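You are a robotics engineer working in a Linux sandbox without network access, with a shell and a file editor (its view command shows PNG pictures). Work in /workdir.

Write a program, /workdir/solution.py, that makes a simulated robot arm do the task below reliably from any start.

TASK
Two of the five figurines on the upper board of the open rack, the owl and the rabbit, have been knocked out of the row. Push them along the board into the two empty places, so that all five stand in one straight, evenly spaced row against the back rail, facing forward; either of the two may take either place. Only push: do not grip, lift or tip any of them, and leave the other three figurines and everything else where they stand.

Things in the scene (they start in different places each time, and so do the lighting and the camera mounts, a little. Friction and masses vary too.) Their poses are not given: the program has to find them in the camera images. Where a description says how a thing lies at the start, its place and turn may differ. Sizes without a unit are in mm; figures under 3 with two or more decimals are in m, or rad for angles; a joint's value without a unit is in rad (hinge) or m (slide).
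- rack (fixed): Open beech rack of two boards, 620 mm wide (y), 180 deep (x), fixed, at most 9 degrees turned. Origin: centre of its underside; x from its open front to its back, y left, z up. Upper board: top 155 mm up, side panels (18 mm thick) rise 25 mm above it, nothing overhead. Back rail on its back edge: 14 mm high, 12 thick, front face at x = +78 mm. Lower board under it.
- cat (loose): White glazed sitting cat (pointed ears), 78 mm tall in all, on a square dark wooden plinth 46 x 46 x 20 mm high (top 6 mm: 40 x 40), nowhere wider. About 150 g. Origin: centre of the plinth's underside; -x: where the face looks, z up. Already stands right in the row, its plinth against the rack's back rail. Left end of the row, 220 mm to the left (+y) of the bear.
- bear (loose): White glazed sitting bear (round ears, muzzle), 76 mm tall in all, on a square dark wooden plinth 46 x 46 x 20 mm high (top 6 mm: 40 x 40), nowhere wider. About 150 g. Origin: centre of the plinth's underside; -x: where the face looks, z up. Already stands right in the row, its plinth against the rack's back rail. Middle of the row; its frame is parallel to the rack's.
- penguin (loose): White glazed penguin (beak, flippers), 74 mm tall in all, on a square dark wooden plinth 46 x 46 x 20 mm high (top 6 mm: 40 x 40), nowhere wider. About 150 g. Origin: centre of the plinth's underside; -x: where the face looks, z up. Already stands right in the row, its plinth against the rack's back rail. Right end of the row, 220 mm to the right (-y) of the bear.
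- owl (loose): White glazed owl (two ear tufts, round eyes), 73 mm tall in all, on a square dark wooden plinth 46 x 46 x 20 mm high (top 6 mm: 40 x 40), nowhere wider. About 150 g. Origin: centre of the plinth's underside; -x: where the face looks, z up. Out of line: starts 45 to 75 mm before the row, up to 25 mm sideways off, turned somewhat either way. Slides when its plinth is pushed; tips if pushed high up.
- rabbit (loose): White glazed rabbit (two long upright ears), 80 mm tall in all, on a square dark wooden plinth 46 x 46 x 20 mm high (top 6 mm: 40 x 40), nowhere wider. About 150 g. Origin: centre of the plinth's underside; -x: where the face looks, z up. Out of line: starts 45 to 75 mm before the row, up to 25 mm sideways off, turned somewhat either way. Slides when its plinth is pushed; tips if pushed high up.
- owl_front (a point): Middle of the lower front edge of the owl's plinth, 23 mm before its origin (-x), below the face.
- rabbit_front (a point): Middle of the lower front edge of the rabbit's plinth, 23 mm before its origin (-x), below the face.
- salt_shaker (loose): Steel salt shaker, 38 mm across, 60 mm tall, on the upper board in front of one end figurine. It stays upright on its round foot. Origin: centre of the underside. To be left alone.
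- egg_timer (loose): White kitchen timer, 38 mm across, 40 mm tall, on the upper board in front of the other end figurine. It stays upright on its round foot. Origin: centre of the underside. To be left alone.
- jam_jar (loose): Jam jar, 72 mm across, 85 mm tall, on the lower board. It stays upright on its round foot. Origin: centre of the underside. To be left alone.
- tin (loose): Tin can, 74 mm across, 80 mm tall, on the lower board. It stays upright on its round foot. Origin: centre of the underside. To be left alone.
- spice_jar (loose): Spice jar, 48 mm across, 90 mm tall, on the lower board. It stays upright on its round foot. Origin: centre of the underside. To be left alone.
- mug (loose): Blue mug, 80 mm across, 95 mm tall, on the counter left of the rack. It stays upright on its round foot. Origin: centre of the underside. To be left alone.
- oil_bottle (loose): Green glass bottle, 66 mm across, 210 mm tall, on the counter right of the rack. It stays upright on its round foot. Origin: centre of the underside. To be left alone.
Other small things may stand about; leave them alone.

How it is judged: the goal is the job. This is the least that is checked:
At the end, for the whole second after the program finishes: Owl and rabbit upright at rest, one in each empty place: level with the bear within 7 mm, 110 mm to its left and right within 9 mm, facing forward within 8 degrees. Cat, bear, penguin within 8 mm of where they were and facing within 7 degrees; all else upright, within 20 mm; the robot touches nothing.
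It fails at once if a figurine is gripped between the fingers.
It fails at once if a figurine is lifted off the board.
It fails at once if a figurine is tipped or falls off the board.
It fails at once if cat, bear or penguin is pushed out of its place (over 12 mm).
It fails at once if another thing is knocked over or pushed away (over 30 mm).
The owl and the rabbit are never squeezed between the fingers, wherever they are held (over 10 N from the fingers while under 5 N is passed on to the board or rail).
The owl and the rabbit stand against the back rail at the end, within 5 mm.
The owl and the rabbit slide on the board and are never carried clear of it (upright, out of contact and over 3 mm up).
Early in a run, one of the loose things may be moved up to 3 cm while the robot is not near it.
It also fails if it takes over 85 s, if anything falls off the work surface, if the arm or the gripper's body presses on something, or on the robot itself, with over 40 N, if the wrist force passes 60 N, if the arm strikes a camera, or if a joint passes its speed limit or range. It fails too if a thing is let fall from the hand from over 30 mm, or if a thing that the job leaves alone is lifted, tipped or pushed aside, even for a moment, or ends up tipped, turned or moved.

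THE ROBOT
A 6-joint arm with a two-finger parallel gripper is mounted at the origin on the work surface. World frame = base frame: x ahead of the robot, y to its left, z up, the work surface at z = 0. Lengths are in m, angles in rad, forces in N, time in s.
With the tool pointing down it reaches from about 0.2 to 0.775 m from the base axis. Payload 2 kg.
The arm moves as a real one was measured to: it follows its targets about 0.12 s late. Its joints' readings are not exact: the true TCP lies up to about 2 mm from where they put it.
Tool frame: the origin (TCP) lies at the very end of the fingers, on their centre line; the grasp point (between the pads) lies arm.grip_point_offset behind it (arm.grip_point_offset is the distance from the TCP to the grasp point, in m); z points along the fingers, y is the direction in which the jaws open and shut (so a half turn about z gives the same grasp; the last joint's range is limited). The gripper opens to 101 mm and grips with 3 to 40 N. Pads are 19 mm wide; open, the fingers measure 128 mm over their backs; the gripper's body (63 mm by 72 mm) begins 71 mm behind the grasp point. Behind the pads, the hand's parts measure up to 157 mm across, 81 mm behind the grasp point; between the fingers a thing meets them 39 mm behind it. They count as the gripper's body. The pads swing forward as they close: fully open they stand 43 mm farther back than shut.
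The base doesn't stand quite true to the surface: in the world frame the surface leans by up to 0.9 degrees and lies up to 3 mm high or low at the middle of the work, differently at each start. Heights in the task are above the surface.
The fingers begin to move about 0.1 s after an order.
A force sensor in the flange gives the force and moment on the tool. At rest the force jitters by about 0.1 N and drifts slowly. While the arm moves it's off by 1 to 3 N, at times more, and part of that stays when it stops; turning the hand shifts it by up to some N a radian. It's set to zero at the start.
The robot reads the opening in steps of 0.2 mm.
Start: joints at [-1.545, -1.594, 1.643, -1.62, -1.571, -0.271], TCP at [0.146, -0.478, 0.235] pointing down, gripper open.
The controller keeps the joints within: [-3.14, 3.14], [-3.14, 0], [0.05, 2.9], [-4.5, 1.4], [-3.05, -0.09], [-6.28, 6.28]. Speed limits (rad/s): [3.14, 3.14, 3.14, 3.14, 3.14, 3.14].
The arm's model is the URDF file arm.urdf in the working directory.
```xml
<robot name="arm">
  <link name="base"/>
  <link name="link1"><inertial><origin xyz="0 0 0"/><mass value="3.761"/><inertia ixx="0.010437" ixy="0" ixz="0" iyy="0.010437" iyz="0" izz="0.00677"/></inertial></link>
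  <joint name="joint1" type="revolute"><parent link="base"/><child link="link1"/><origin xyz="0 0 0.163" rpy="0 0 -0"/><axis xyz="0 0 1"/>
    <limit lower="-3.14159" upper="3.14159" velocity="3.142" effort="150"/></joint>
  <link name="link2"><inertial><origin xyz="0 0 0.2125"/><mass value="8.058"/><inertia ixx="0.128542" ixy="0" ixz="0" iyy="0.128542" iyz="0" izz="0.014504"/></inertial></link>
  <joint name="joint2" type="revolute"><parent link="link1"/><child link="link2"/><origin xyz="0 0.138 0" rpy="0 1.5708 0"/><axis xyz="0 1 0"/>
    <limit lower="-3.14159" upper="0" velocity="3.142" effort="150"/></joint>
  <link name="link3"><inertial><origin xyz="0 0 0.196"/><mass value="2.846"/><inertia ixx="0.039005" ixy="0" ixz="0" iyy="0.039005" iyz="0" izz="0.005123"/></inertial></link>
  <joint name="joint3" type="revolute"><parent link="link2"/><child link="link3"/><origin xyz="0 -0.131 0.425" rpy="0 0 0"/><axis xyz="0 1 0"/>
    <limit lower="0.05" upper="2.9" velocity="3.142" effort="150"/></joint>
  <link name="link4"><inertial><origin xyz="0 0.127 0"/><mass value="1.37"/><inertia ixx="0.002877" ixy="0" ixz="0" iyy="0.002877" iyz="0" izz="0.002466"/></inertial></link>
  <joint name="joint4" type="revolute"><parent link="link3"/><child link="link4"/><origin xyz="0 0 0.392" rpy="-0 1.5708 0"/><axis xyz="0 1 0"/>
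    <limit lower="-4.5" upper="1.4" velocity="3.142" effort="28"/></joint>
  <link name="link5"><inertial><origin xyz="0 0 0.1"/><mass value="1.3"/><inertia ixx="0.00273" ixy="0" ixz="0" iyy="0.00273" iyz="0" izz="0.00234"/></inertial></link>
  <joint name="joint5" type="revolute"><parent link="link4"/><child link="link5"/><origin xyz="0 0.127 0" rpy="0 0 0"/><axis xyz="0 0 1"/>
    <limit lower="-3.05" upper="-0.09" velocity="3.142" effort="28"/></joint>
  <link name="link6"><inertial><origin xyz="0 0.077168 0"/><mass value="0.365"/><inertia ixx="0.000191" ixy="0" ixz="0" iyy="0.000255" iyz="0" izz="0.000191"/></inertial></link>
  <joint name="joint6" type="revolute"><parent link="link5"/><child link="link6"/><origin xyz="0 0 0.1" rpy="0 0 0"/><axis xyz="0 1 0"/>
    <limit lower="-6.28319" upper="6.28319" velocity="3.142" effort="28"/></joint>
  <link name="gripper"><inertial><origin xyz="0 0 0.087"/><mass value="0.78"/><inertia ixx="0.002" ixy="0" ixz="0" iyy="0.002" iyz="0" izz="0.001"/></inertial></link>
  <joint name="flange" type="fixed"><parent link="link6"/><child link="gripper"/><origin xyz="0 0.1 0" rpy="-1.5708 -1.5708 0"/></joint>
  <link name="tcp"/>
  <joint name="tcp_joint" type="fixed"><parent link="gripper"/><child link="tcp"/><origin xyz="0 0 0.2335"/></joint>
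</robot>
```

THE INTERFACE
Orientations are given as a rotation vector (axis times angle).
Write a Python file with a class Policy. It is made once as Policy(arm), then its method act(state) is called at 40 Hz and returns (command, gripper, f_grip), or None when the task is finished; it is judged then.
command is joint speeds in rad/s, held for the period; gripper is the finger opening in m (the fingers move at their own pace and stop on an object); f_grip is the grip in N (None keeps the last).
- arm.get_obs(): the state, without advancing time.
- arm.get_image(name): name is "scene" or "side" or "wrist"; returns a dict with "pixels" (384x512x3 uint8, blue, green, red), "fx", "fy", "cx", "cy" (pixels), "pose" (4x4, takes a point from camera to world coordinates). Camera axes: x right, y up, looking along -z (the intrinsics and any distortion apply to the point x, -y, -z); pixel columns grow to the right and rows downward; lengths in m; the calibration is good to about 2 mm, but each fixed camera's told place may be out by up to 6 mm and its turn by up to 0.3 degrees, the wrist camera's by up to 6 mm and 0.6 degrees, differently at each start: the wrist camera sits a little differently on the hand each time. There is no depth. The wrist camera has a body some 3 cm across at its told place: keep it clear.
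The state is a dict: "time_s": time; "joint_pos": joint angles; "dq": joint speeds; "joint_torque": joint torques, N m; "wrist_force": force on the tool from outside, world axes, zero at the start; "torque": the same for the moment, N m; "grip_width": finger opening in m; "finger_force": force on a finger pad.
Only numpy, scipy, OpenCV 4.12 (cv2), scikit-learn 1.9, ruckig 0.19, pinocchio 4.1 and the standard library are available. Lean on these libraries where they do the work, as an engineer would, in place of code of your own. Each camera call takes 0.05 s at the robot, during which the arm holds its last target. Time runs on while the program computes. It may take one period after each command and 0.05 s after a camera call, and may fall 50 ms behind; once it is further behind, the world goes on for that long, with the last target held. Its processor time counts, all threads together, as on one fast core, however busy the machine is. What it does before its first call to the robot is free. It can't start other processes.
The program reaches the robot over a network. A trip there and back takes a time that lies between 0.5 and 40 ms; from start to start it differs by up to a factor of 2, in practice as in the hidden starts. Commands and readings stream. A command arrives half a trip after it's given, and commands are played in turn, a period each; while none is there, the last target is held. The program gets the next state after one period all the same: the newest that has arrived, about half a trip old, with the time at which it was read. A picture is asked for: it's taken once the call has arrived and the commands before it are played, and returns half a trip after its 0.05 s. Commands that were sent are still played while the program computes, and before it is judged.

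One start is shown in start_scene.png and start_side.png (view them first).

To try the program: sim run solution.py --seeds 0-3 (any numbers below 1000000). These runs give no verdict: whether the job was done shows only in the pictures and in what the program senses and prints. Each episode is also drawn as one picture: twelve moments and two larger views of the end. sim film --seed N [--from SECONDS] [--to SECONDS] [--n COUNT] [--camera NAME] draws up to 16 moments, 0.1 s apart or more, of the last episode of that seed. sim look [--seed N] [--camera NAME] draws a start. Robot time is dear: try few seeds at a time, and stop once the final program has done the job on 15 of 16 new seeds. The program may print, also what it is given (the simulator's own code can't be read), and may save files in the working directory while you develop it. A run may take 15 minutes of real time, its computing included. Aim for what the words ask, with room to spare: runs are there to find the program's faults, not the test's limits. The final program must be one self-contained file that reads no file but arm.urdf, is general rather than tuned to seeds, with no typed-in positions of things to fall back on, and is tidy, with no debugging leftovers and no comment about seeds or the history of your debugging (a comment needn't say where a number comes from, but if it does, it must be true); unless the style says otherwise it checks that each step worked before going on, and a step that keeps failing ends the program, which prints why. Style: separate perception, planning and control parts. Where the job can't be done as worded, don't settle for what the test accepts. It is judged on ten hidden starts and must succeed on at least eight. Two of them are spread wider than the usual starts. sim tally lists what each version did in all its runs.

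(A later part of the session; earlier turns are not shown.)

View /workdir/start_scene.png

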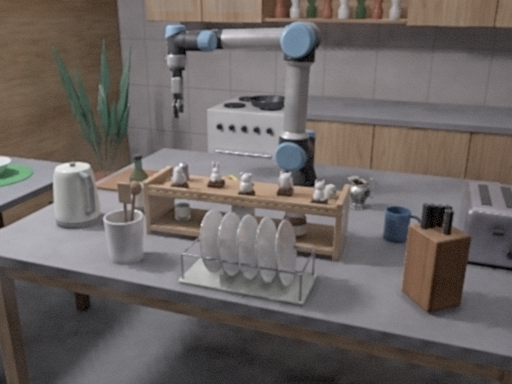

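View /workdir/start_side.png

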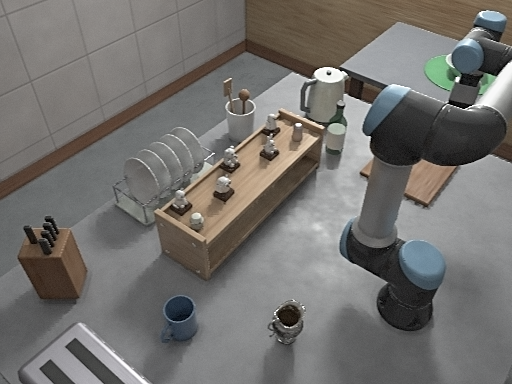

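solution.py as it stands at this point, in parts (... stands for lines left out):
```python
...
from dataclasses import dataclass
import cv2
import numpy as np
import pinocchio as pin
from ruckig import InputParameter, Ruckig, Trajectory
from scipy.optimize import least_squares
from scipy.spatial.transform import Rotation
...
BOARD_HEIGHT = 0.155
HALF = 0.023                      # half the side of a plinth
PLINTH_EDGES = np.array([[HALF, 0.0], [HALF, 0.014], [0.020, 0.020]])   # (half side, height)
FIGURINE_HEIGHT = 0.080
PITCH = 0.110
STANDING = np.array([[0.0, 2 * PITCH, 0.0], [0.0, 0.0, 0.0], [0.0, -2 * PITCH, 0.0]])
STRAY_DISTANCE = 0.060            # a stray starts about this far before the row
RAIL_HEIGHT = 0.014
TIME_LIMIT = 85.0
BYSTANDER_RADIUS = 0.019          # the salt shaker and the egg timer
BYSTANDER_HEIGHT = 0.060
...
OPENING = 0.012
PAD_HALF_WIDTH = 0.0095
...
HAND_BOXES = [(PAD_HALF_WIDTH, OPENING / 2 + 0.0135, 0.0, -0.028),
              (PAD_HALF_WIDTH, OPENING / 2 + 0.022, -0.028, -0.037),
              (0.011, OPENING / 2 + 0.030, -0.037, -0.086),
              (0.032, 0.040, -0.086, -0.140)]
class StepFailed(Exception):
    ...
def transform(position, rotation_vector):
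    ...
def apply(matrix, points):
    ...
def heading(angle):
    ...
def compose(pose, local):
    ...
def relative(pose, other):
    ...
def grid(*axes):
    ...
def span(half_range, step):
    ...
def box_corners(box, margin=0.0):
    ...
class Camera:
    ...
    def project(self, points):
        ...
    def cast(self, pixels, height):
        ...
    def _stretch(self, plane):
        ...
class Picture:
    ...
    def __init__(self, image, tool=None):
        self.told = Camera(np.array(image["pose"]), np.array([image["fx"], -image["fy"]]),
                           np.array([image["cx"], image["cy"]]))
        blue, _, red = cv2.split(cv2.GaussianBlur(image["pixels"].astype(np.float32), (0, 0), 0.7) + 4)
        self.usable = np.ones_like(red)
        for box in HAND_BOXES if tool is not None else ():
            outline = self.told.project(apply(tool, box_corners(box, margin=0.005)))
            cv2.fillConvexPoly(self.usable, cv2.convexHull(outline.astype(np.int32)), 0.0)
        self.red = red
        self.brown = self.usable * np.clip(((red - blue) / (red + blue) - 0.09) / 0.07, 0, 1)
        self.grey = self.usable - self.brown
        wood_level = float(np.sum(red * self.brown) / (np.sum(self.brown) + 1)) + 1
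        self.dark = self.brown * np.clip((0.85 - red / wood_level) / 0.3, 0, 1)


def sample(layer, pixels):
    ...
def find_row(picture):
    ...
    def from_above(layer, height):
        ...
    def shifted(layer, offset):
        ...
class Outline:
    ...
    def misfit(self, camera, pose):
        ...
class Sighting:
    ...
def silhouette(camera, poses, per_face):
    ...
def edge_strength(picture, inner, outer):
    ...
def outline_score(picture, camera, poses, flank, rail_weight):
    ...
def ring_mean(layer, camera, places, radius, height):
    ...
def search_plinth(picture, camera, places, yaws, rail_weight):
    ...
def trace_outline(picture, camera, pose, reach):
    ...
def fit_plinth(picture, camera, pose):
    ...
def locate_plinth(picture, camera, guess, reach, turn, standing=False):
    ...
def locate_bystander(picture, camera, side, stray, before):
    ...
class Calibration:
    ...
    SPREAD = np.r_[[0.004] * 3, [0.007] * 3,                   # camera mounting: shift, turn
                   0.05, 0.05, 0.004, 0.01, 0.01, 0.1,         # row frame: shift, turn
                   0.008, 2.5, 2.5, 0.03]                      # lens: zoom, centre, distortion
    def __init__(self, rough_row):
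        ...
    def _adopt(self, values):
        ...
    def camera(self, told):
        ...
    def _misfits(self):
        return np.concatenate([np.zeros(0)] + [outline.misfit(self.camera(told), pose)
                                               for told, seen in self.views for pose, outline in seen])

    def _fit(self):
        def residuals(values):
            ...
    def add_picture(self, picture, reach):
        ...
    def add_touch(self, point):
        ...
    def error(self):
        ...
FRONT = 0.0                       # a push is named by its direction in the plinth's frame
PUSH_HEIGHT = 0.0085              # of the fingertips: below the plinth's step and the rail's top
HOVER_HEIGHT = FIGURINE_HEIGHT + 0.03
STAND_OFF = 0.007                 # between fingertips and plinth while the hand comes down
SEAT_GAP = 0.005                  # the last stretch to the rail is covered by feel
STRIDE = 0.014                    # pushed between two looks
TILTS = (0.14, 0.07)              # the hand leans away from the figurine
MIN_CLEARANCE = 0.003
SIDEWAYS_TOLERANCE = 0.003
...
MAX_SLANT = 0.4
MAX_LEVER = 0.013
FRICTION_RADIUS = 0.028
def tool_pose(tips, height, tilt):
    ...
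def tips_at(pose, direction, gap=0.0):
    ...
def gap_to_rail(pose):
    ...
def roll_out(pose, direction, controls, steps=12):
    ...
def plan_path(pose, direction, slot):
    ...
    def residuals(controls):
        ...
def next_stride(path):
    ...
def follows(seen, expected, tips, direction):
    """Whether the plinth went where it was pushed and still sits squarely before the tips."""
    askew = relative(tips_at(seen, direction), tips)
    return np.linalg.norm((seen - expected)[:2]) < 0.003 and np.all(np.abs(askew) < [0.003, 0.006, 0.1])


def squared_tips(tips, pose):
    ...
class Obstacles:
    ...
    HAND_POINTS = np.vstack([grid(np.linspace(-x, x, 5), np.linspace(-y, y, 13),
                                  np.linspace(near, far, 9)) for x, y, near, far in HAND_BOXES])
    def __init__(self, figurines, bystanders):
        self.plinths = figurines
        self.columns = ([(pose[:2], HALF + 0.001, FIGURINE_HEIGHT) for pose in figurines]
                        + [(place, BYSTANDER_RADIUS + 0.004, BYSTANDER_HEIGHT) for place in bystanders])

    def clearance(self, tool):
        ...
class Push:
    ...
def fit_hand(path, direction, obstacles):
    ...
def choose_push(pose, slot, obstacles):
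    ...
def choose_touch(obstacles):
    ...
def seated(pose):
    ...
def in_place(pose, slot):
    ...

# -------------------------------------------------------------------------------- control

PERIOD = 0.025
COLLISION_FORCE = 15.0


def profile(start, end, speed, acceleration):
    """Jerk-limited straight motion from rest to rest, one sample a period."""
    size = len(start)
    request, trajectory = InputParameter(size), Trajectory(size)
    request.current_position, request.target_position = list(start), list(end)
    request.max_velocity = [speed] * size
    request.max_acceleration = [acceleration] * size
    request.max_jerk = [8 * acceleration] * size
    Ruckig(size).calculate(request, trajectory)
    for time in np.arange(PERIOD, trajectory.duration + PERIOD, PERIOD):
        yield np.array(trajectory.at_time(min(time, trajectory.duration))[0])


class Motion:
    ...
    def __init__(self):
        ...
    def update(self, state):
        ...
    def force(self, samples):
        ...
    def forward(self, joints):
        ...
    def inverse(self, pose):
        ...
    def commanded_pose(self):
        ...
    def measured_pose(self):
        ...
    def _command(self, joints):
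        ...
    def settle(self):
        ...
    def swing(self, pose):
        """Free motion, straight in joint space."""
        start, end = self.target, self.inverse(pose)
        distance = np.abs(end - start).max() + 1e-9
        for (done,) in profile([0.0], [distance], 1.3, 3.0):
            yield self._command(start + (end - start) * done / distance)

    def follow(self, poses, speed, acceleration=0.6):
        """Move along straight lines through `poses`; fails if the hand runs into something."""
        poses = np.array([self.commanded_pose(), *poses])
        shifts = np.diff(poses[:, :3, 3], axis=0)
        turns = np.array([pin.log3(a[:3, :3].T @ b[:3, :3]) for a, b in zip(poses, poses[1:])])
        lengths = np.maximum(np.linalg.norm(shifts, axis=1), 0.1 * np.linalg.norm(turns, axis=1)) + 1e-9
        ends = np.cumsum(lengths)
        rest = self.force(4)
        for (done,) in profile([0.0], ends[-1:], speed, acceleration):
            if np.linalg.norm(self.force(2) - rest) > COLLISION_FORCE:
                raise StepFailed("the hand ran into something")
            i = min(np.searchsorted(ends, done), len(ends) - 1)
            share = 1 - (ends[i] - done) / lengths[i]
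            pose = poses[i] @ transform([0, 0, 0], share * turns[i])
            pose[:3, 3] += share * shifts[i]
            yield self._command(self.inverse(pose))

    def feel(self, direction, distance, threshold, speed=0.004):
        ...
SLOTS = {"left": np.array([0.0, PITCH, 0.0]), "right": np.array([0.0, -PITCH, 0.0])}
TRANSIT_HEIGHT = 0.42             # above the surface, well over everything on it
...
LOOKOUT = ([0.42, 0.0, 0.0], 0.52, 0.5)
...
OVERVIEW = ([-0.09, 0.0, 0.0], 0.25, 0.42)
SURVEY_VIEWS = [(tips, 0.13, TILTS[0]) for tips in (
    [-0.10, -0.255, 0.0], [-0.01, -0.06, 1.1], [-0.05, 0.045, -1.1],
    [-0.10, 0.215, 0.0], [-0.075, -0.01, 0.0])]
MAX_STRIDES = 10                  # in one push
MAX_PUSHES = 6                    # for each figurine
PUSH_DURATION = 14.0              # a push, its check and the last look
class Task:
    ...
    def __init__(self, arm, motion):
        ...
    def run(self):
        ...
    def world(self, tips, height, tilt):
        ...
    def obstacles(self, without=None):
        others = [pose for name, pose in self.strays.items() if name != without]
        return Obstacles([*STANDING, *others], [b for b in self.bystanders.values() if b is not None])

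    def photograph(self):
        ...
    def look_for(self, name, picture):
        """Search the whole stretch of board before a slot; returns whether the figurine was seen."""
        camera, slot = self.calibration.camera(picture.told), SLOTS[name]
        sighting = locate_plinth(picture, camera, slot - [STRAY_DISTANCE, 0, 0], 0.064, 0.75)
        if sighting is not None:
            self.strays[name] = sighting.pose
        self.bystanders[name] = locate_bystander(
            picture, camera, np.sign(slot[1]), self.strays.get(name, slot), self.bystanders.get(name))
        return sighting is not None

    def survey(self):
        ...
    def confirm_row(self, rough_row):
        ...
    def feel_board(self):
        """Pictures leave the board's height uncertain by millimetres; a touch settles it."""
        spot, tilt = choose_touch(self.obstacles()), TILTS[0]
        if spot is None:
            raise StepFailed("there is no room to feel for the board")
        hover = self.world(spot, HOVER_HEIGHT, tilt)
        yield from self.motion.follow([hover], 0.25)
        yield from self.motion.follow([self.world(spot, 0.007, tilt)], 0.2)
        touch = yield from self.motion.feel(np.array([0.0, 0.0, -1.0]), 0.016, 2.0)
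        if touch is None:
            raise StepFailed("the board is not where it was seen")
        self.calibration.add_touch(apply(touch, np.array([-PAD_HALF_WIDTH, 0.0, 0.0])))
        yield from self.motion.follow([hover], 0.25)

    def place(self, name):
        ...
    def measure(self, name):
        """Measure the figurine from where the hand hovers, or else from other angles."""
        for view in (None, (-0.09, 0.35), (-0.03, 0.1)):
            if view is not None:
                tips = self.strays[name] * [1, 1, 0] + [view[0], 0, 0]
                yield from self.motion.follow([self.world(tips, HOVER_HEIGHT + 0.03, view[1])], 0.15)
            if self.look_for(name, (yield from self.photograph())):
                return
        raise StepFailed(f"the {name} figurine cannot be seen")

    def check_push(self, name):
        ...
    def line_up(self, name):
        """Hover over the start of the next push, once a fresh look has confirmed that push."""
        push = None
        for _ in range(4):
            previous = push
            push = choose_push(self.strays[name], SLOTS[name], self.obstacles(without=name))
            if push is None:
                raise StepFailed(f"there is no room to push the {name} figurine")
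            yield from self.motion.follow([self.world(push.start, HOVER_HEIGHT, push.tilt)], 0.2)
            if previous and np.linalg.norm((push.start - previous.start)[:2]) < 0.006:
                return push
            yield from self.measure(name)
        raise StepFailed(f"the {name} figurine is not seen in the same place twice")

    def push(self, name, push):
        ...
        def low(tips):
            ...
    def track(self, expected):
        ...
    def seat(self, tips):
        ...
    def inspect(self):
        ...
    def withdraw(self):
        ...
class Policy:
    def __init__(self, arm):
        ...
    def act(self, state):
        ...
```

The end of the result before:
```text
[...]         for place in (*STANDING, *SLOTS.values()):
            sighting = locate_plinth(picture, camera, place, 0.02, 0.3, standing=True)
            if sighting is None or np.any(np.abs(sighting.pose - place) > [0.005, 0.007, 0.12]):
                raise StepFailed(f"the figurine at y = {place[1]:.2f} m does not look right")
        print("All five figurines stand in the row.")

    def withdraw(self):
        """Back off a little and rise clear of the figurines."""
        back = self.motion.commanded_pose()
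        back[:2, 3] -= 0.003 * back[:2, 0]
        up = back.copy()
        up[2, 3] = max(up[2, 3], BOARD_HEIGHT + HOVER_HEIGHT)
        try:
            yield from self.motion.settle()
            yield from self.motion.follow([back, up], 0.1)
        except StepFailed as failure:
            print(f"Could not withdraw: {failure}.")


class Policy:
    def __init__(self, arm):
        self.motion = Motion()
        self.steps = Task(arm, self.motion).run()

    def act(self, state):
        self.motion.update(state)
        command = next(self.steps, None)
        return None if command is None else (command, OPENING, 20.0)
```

```bash
cd /workdir; python - <<'E'
def rep(a,b):
    global s
    assert s.count(a)==1,a
    s=s.replace(a,b)
s=open('solution.py').read()
rep('''        push = None
        for _ in range(4):
            previous = push
            push = choose_push(self.strays[name], SLOTS[name], self.obstacles(without=name))
            if push is None:
                raise StepFailed(f"there is no room to push the {name} figurine")
            yield from self.motion.follow([self.world(push.start, HOVER_HEIGHT, push.tilt)], 0.2)
            if previous and np.linalg.norm((push.start - previous.start)[:2]) < 0.006:
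                return push
            yield from self.measure(name)
''','''        push = None
        for _ in range(4):
            previous, pose = push, self.strays[name]
            push = choose_push(pose, SLOTS[name], self.obstacles(without=name))
            over = push or Push(FRONT, TILTS[0], tips_at(pose, FRONT, STAND_OFF))
            yield from self.motion.follow([self.world(over.start, HOVER_HEIGHT, over.tilt)], 0.2)
            if push and previous and np.linalg.norm((push.start - previous.start)[:2]) < 0.006:
                return push
            yield from self.measure(name)
        if push is None:
            raise StepFailed(f"there is no room to push the {name} figurine")
''')
rep("self.world(spot, 0.007, tilt)","self.world(spot, 0.009, tilt)"); rep("0.016, 2.0)","0.018, 2.0)")
rep('''        blue, _, red = cv2.split(cv2.GaussianBlur(image["pixels"].astype(np.float32), (0, 0), 0.7) + 4)
''','''        smooth = cv2.GaussianBlur(image["pixels"].astype(np.float32), (0, 0), 0.7)
        blue, _, red = cv2.split(smooth + 4)
''')
rep('''        return np.concatenate([np.zeros(0)] + [outline.misfit(self.camera(told), pose)
                                               for told, seen in self.views for pose, outline in seen])
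''','''        misfits = [outline.misfit(self.camera(told), pose)
                   for told, seen in self.views for pose, outline in seen]
        return np.concatenate([np.zeros(0), *misfits])
''')
rep('''    return np.linalg.norm((seen - expected)[:2]) < 0.003 and np.all(np.abs(askew) < [0.003, 0.006, 0.1])
''','''    slip = np.linalg.norm((seen - expected)[:2])
    return slip < 0.003 and np.all(np.abs(askew) < [0.003, 0.006, 0.1])
''')
rep('''        self.columns = ([(pose[:2], HALF + 0.001, FIGURINE_HEIGHT) for pose in figurines]
                        + [(place, BYSTANDER_RADIUS + 0.004, BYSTANDER_HEIGHT) for place in bystanders])
''','''        self.columns = [(pose[:2], HALF + 0.001, FIGURINE_HEIGHT) for pose in figurines]
        self.columns += [(place, BYSTANDER_RADIUS + 0.004, BYSTANDER_HEIGHT)
                         for place in bystanders if place is not None]
''')
rep("[b for b in self.bystanders.values() if b is not None])","self.bystanders.values())")
rep('''        lengths = np.maximum(np.linalg.norm(shifts, axis=1), 0.1 * np.linalg.norm(turns, axis=1)) + 1e-9
''','''        lengths = 1e-9 + np.maximum(np.linalg.norm(shifts, axis=1),
                                    0.1 * np.linalg.norm(turns, axis=1))
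''')
rep("Search the whole stretch of board before a slot; returns whether the figurine was seen.","Search the board before a slot; returns whether the figurine was seen.")
rep('''        self.bystanders[name] = locate_bystander(
            picture, camera, np.sign(slot[1]), self.strays.get(name, slot), self.bystanders.get(name))
''','''        stray, before = self.strays.get(name, slot), self.bystanders.get(name)
        self.bystanders[name] = locate_bystander(picture, camera, np.sign(slot[1]), stray, before)
''')
rep('''                yield from self.motion.follow([self.world(tips, HOVER_HEIGHT + 0.03, view[1])], 0.15)
''','''                lookout = self.world(tips, HOVER_HEIGHT + 0.03, view[1])
                yield from self.motion.follow([lookout], 0.15)
''')
rep('''    size = len(start)
    request, trajectory = InputParameter(size), Trajectory(size)
    request.current_position, request.target_position = list(start), list(end)
    request.max_velocity = [speed] * size
    request.max_acceleration = [acceleration] * size
    request.max_jerk = [8 * acceleration] * size
    Ruckig(size).calculate(request, trajectory)
''','''    request, trajectory = InputParameter(1), Trajectory(1)
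    request.current_position, request.target_position = [0.0], [distance]
    request.max_velocity = [speed]
    request.max_acceleration = [acceleration]
    request.max_jerk = [8 * acceleration]
    Ruckig(1).calculate(request, trajectory)
''')
rep('''def profile(start, end, speed, acceleration):
    """Jerk-limited straight motion from rest to rest, one sample a period."""''','''def profile(distance, speed, acceleration):
    """Jerk-limited progress over `distance`, from rest to rest, one sample a period."""''')
rep("yield np.array(trajectory.at_time(min(time, trajectory.duration))[0])","yield trajectory.at_time(min(time, trajectory.duration))[0][0]")
rep("for (done,) in profile([0.0], [distance], 1.3","for done in profile(distance, 1.3")
rep("for (done,) in profile([0.0], ends[-1:], speed","for done in profile(ends[-1], speed")
open('solution.py','w').write(s)
exec(s); print(list(profile(1e-9,.2,.6)),len(list(profile(.1,.2,.6))))
E
awk 'length>100{print FNR": "length}' solution.py; sim run solution.py --seeds 100-107 | grep -v printed
```

```text
[1e-09] 39
seed 100: ran (50.63 s, 1.02 s of it while the program computed)
  peaks (forces smoothed over 0.04 s; joint_speed as a share of its limit): {'wrist_N': 7.9, 'joint_speed': 0.7}
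    The left figurine is against the rail, +1.7 mm sideways and +0.0 degrees off.
    The right figurine is against the rail, +0.4 mm sideways and +0.1 degrees off.
    All five figurines stand in the row.
seed 101: ran (40.74 s, 1.01 s of it while the program computed)
  peaks (forces smoothed over 0.04 s; joint_speed as a share of its limit): {'wrist_N': 7.73, 'joint_speed': 0.41}
    The left figurine is against the rail, +0.5 mm sideways and +0.0 degrees off.
    The right figurine is against the rail, +0.3 mm sideways and -0.2 degrees off.
    All five figurines stand in the row.
seed 102: ran (46.2 s, 1.13 s of it while the program computed)
  peaks (forces smoothed over 0.04 s; joint_speed as a share of its limit): {'wrist_N': 7.86, 'joint_speed': 0.7}
    The left figurine is against the rail, -0.0 mm sideways and -0.0 degrees off.
    The right figurine is against the rail, +0.1 mm sideways and +0.1 degrees off.
    All five figurines stand in the row.
seed 103: ran (43.63 s, 1.05 s of it while the program computed)
  peaks (forces smoothed over 0.04 s; joint_speed as a share of its limit): {'wrist_N': 6.19, 'joint_speed': 0.41}
    The left figurine is against the rail, +0.4 mm sideways and -0.6 degrees off.
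    The right figurine is against the rail, +1.1 mm sideways and -0.9 degrees off.
    All five figurines stand in the row.
seed 104: ran (39.26 s, 1.02 s of it while the program computed)
  peaks (forces smoothed over 0.04 s; joint_speed as a share of its limit): {'wrist_N': 7.72, 'joint_speed': 0.41}
    The left figurine is against the rail, +0.0 mm sideways and -0.1 degrees off.
    The right figurine is against the rail, +0.2 mm sideways and +0.1 degrees off.
    All five figurines stand in the row.
seed 105: ran (38.88 s, 0.97 s of it while the program computed)
  peaks (forces smoothed over 0.04 s; joint_speed as a share of its limit): {'wrist_N': 6.75, 'joint_speed': 0.41}
    The left figurine is against the rail, +0.3 mm sideways and -0.1 degrees off.
    The right figurine is against the rail, +0.3 mm sideways and -0.0 degrees off.
    All five figurines stand in the row.
seed 106: ran (40.41 s, 0.98 s of it while the program computed)
  peaks (forces smoothed over 0.04 s; joint_speed as a share of its limit): {'wrist_N': 7.75, 'joint_speed': 0.41}
    The left figurine is against the rail, +0.2 mm sideways and -0.3 degrees off.
    The right figurine is against the rail, +0.1 mm sideways and -0.2 degrees off.
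    All five figurines stand in the row.
seed 107: ran (40.08 s, 0.98 s of it while the program computed)
  peaks (forces smoothed over 0.04 s; joint_speed as a share of its limit): {'wrist_N': 6.11, 'joint_speed': 0.41}
    The left figurine is against the rail, +0.5 mm sideways and -0.2 degrees off.
    The right figurine is against the rail, -0.0 mm sideways and -0.6 degrees off.
    All five figurines stand in the row.
seed 100 drawn, picture: /workdir/pics/film_61_100.png
seed 101 drawn, picture: /workdir/pics/film_61_101.png
seed 102 drawn, picture: /workdir/pics/film_61_102.png
seed 103 drawn, picture: /workdir/pics/film_61_103.png
seed 104 drawn, picture: /workdir/pics/film_61_104.png
seed 105 drawn, picture: /workdir/pics/film_61_105.png
seed 106 drawn, picture: /workdir/pics/film_61_106.png
seed 107 drawn, picture: /workdir/pics/film_61_107.png
8 run
```

```bash
cd /workdir; sim run solution.py --seeds 108-115 | grep -v -E "printed|drawn"; sim tally solution.py; python - <<'E'
import cv2,glob,numpy as np
W=[];S=[]
for s in range(100,116):
    im=cv2.imread(glob.glob('pics/film_*_%d.png'%s)[-1]); w=im[730:1000,0:600]; cv2.putText(w,str(s),(5,20),0,.7,(0,255,255),2)
    W.append(cv2.resize(w,(500,225),interpolation=cv2.INTER_AREA)); S.append(cv2.resize(im[675:,600:],(500,375),interpolation=cv2.INTER_AREA))
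for n,A in(('a',W),('b',S)): cv2.imwrite('pics/%s.png'%n,np.vstack([np.hstack(A[i:i+4]) for i in range(0,16,4)]))
E
```

View /workdir/pics/a.png

View /workdir/pics/b.png

```text
seed 108: ran (41.69 s, 1.1 s of it while the program computed)
  peaks (forces smoothed over 0.04 s; joint_speed as a share of its limit): {'wrist_N': 6.74, 'joint_speed': 0.41}
    The left figurine is against the rail, +0.5 mm sideways and -0.1 degrees off.
    The right figurine is against the rail, +0.3 mm sideways and +0.3 degrees off.
    All five figurines stand in the row.
seed 109: ran (47.2 s, 0.99 s of it while the program computed)
  peaks (forces smoothed over 0.04 s; joint_speed as a share of its limit): {'wrist_N': 8.02, 'joint_speed': 0.69}
    The left figurine is against the rail, +0.8 mm sideways and -0.2 degrees off.
    The right figurine is against the rail, +0.7 mm sideways and -0.1 degrees off.
    All five figurines stand in the row.
seed 110: ran (39.88 s, 1.03 s of it while the program computed)
  peaks (forces smoothed over 0.04 s; joint_speed as a share of its limit): {'wrist_N': 6.97, 'joint_speed': 0.41}
    The left figurine is against the rail, +0.2 mm sideways and -0.2 degrees off.
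    The right figurine is against the rail, +1.4 mm sideways and +0.1 degrees off.
    All five figurines stand in the row.
seed 111: ran (39.4 s, 1.06 s of it while the program computed)
  peaks (forces smoothed over 0.04 s; joint_speed as a share of its limit): {'wrist_N': 7.27, 'joint_speed': 0.41}
    The left figurine is against the rail, +0.7 mm sideways and -0.5 degrees off.
    The right figurine is against the rail, +0.0 mm sideways and +0.0 degrees off.
    All five figurines stand in the row.
seed 112: ran (41.06 s, 0.93 s of it while the program computed)
  peaks (forces smoothed over 0.04 s; joint_speed as a share of its limit): {'wrist_N': 7.55, 'joint_speed': 0.41}
    The left figurine is against the rail, +0.5 mm sideways and -0.5 degrees off.
    The right figurine is against the rail, +0.6 mm sideways and -0.1 degrees off.
    All five figurines stand in the row.
seed 113: ran (39.78 s, 0.92 s of it while the program computed)
  peaks (forces smoothed over 0.04 s; joint_speed as a share of its limit): {'wrist_N': 7.21, 'joint_speed': 0.41}
    The left figurine is against the rail, +0.2 mm sideways and +0.0 degrees off.
    The right figurine is against the rail, +0.2 mm sideways and +0.4 degrees off.
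    All five figurines stand in the row.
seed 114: ran (48.31 s, 1.01 s of it while the program computed)
  peaks (forces smoothed over 0.04 s; joint_speed as a share of its limit): {'wrist_N': 8.14, 'joint_speed': 0.7}
    The left figurine is against the rail, +0.0 mm sideways and +0.1 degrees off.
    The right figurine is against the rail, +0.0 mm sideways and +0.1 degrees off.
    All five figurines stand in the row.
seed 115: ran (51.51 s, 1.12 s of it while the program computed)
  peaks (forces smoothed over 0.04 s; joint_speed as a share of its limit): {'wrist_N': 7.32, 'joint_speed': 0.7}
    The left figurine is against the rail, +0.2 mm sideways and -0.1 degrees off.
    The right figurine is against the rail, -0.5 mm sideways and +0.2 degrees off.
    All five figurines stand in the row.
8 run
version 1, dev/probe0.py: 4 runs, on seeds 0-3; peak wrist force 0 N, highest fall 0 mm, largest shift of a thing to be left alone 0 mm
version 2, dev/probe1.py: 2 runs, on seeds 1; peak wrist force 2 N, highest fall 0 mm, largest shift of a thing to be left alone 0 mm
version 3, dev/probe1.py: 1 runs, on seeds 1; peak wrist force 2 N, highest fall 0 mm, largest shift of a thing to be left alone 0 mm
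version 4, dev/dbg.py: 2 runs, on seeds 1-2; peak wrist force 29 N, highest fall 0 mm, largest shift of a thing to be left alone 0 mm
version 5, dev/dbg.py: 4 runs, on seeds 2-5; peak wrist force 8 N, highest fall 0 mm, largest shift of a thing to be left alone 0 mm
version 6, dev/dbg.py: 6 runs, on seeds 6-11; peak wrist force 8 N, highest fall 0 mm, largest shift of a thing to be left alone 0 mm
version 7, dev/dbg.py: 6 runs, on seeds 6,12-16; peak wrist force 8 N, highest fall 0 mm, largest shift of a thing to be left alone 0 mm
version 8, dev/probe2.py: 20 runs, on seeds 14,17-35; peak wrist force 0 N, highest fall 0 mm, largest shift of a thing to be left alone 0 mm
version 9, dev/dbg.py: 6 runs, on seeds 14,17,20,22,25,28; peak wrist force 8 N, highest fall 0 mm, largest shift of a thing to be left alone 0 mm
version 10, dev/fault.py: 2 runs, on seeds 14,25; peak wrist force 7 N, highest fall 0 mm, largest shift of a thing to be left alone 0 mm
version 11, solution.py as it stands: 16 runs, on seeds 100-115; peak wrist force 8 N, highest fall 0 mm, largest shift of a thing to be left alone 0 mm
```

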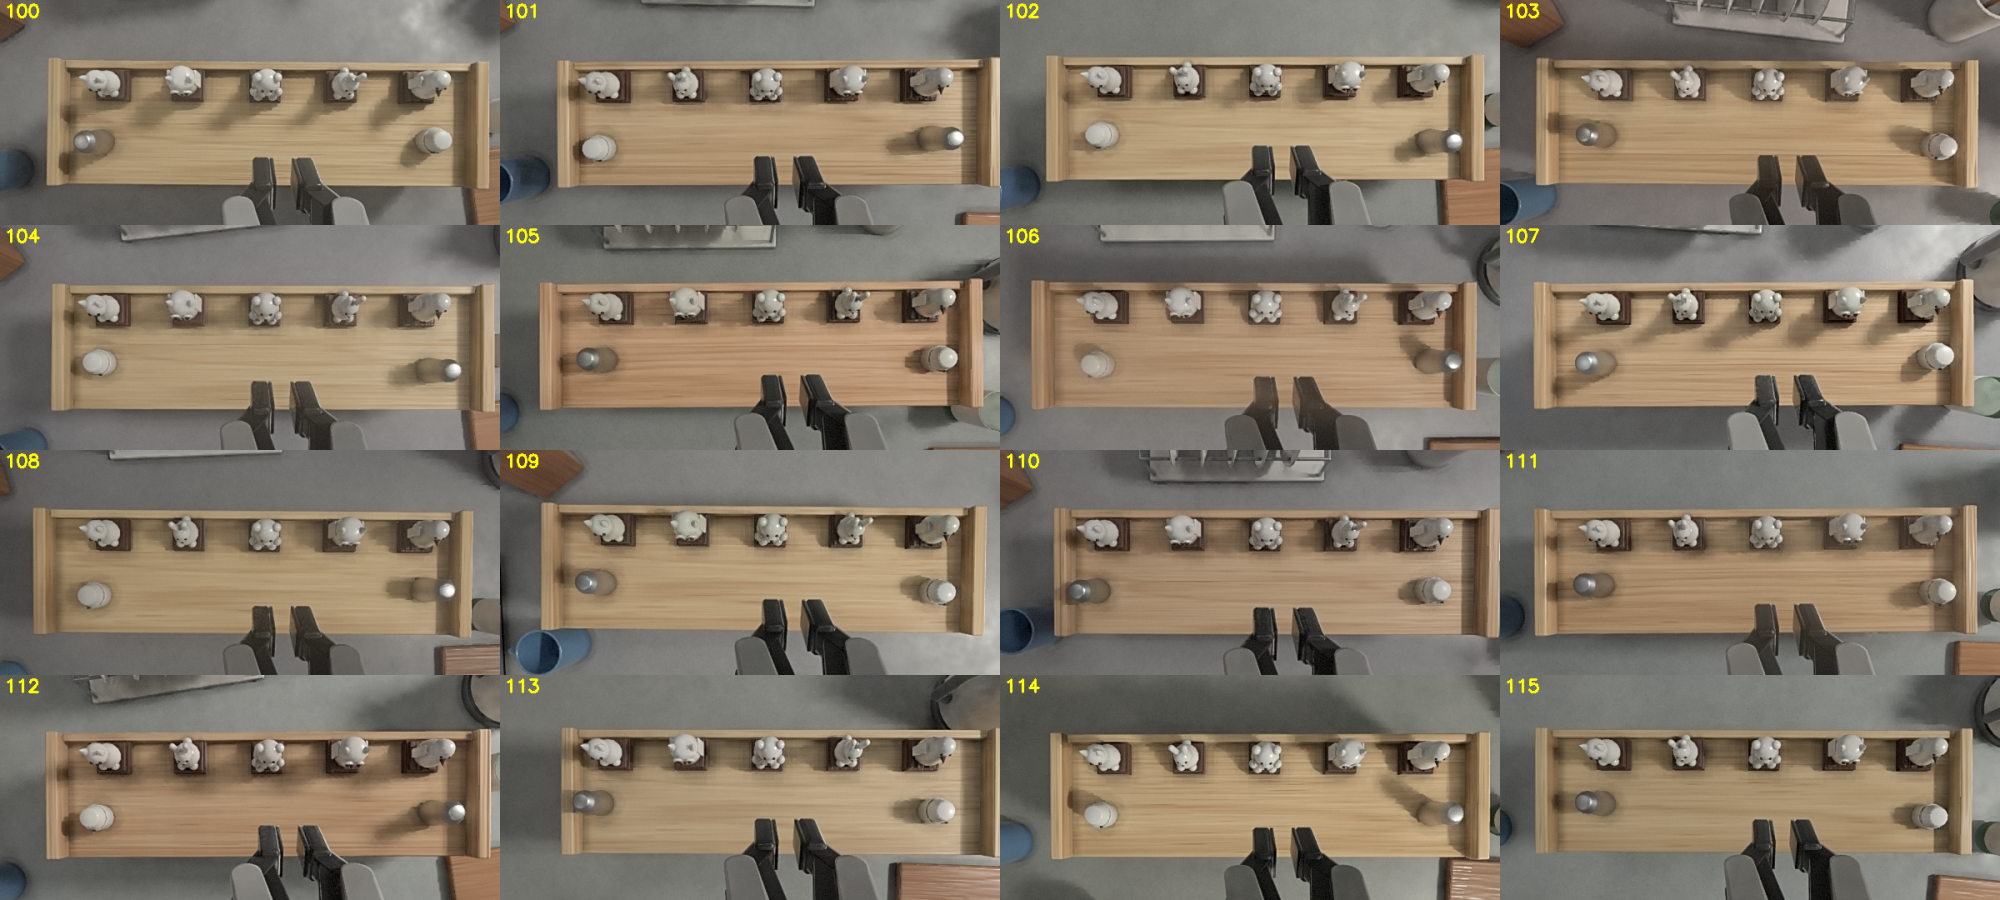

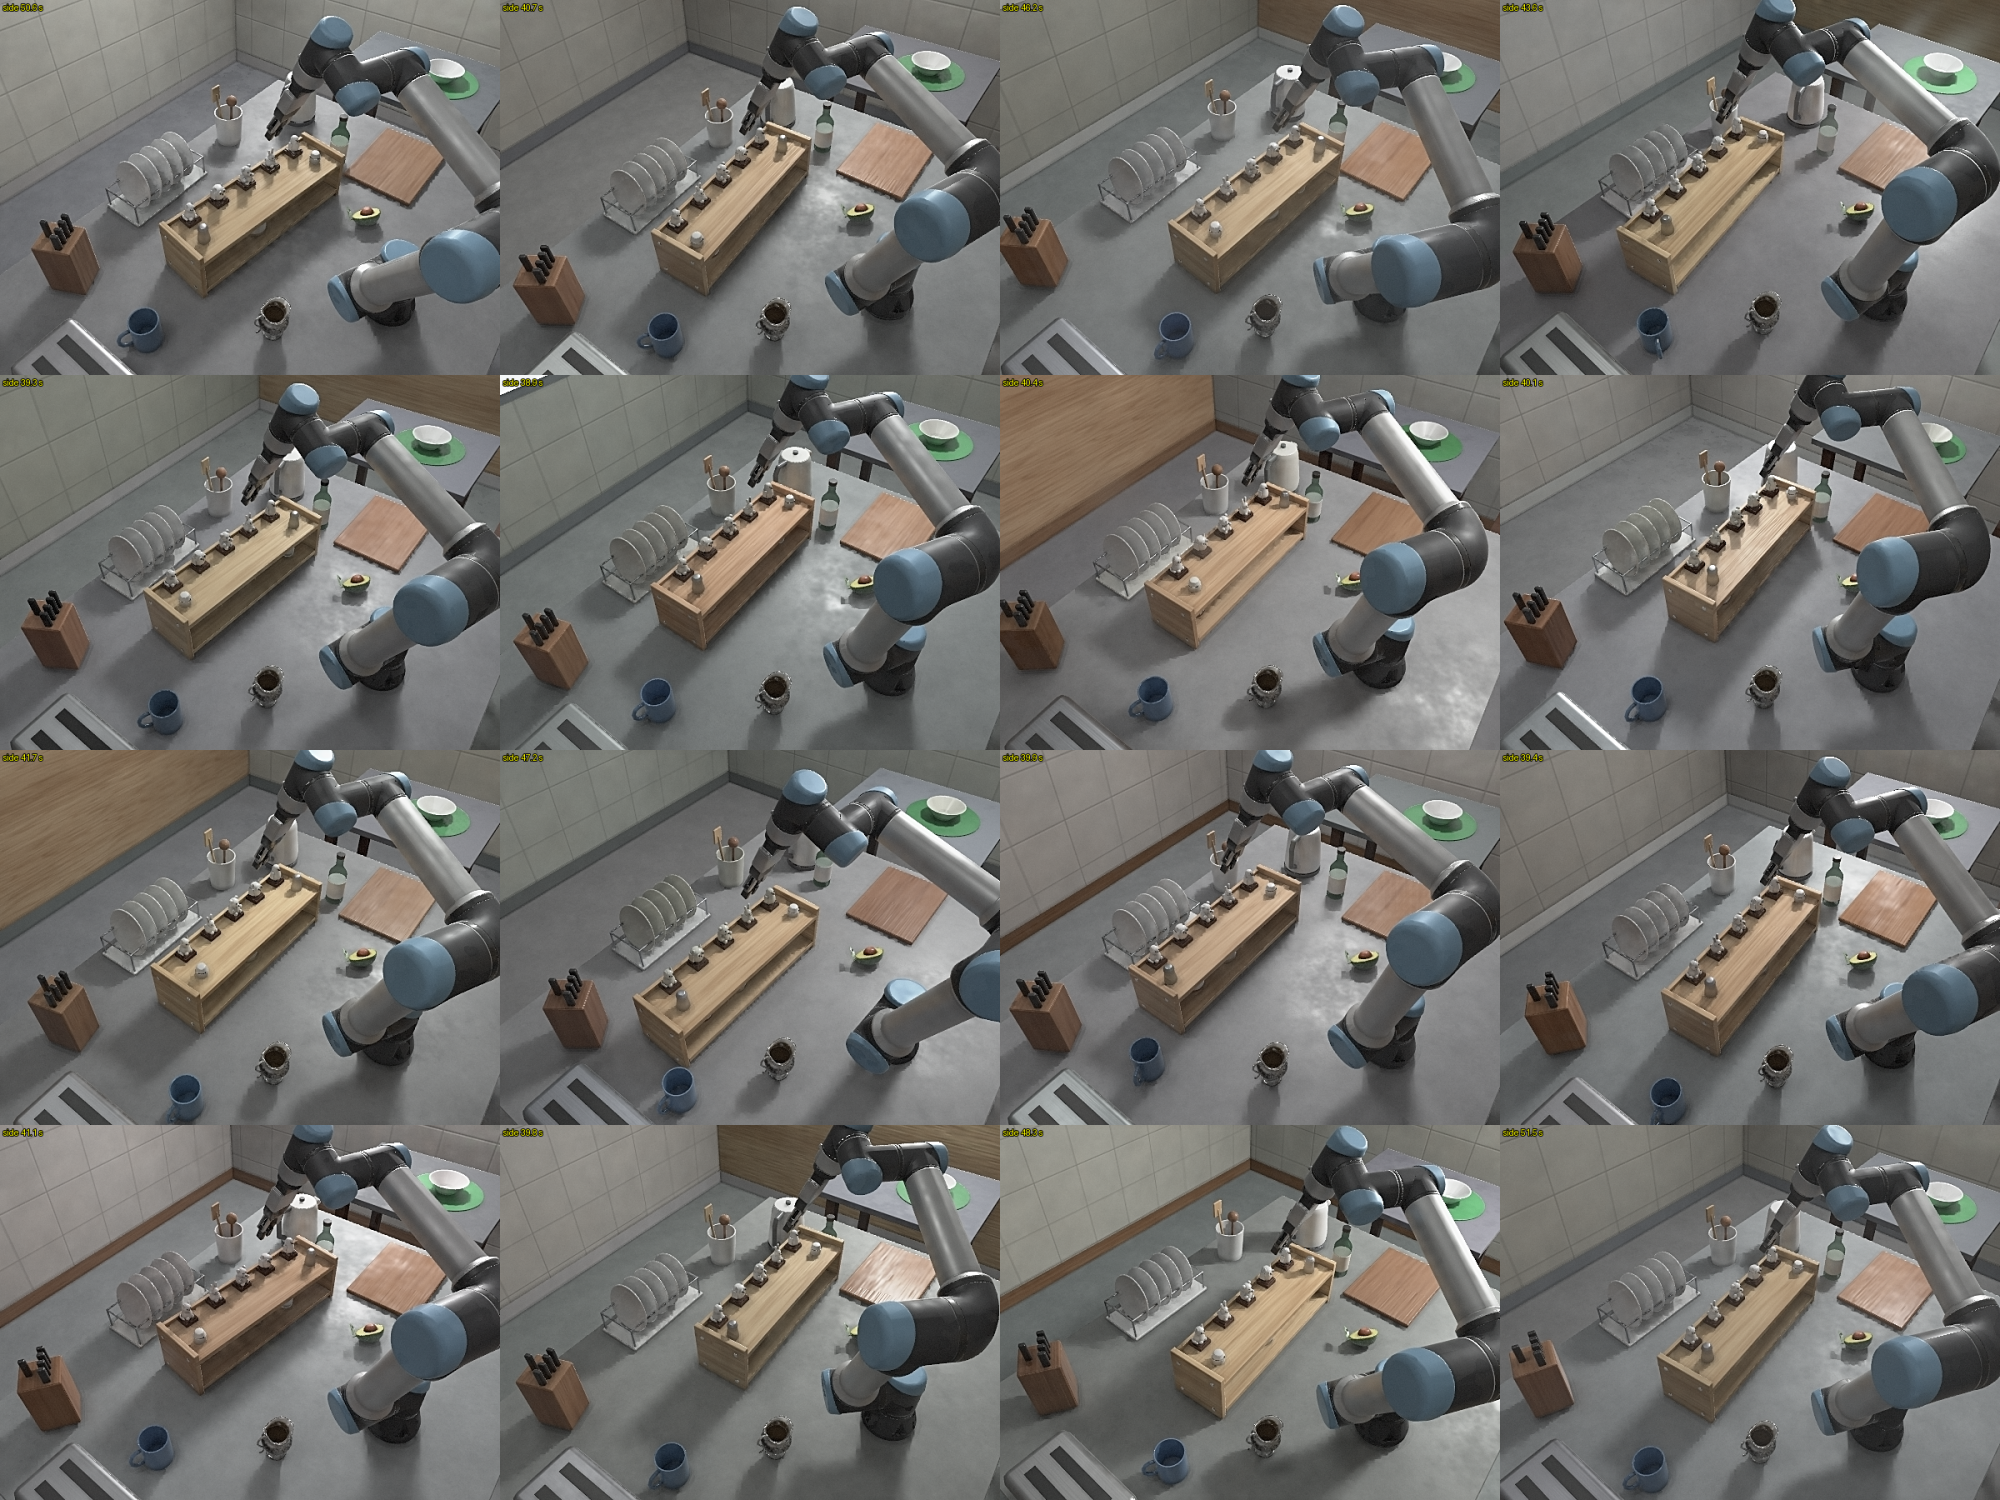

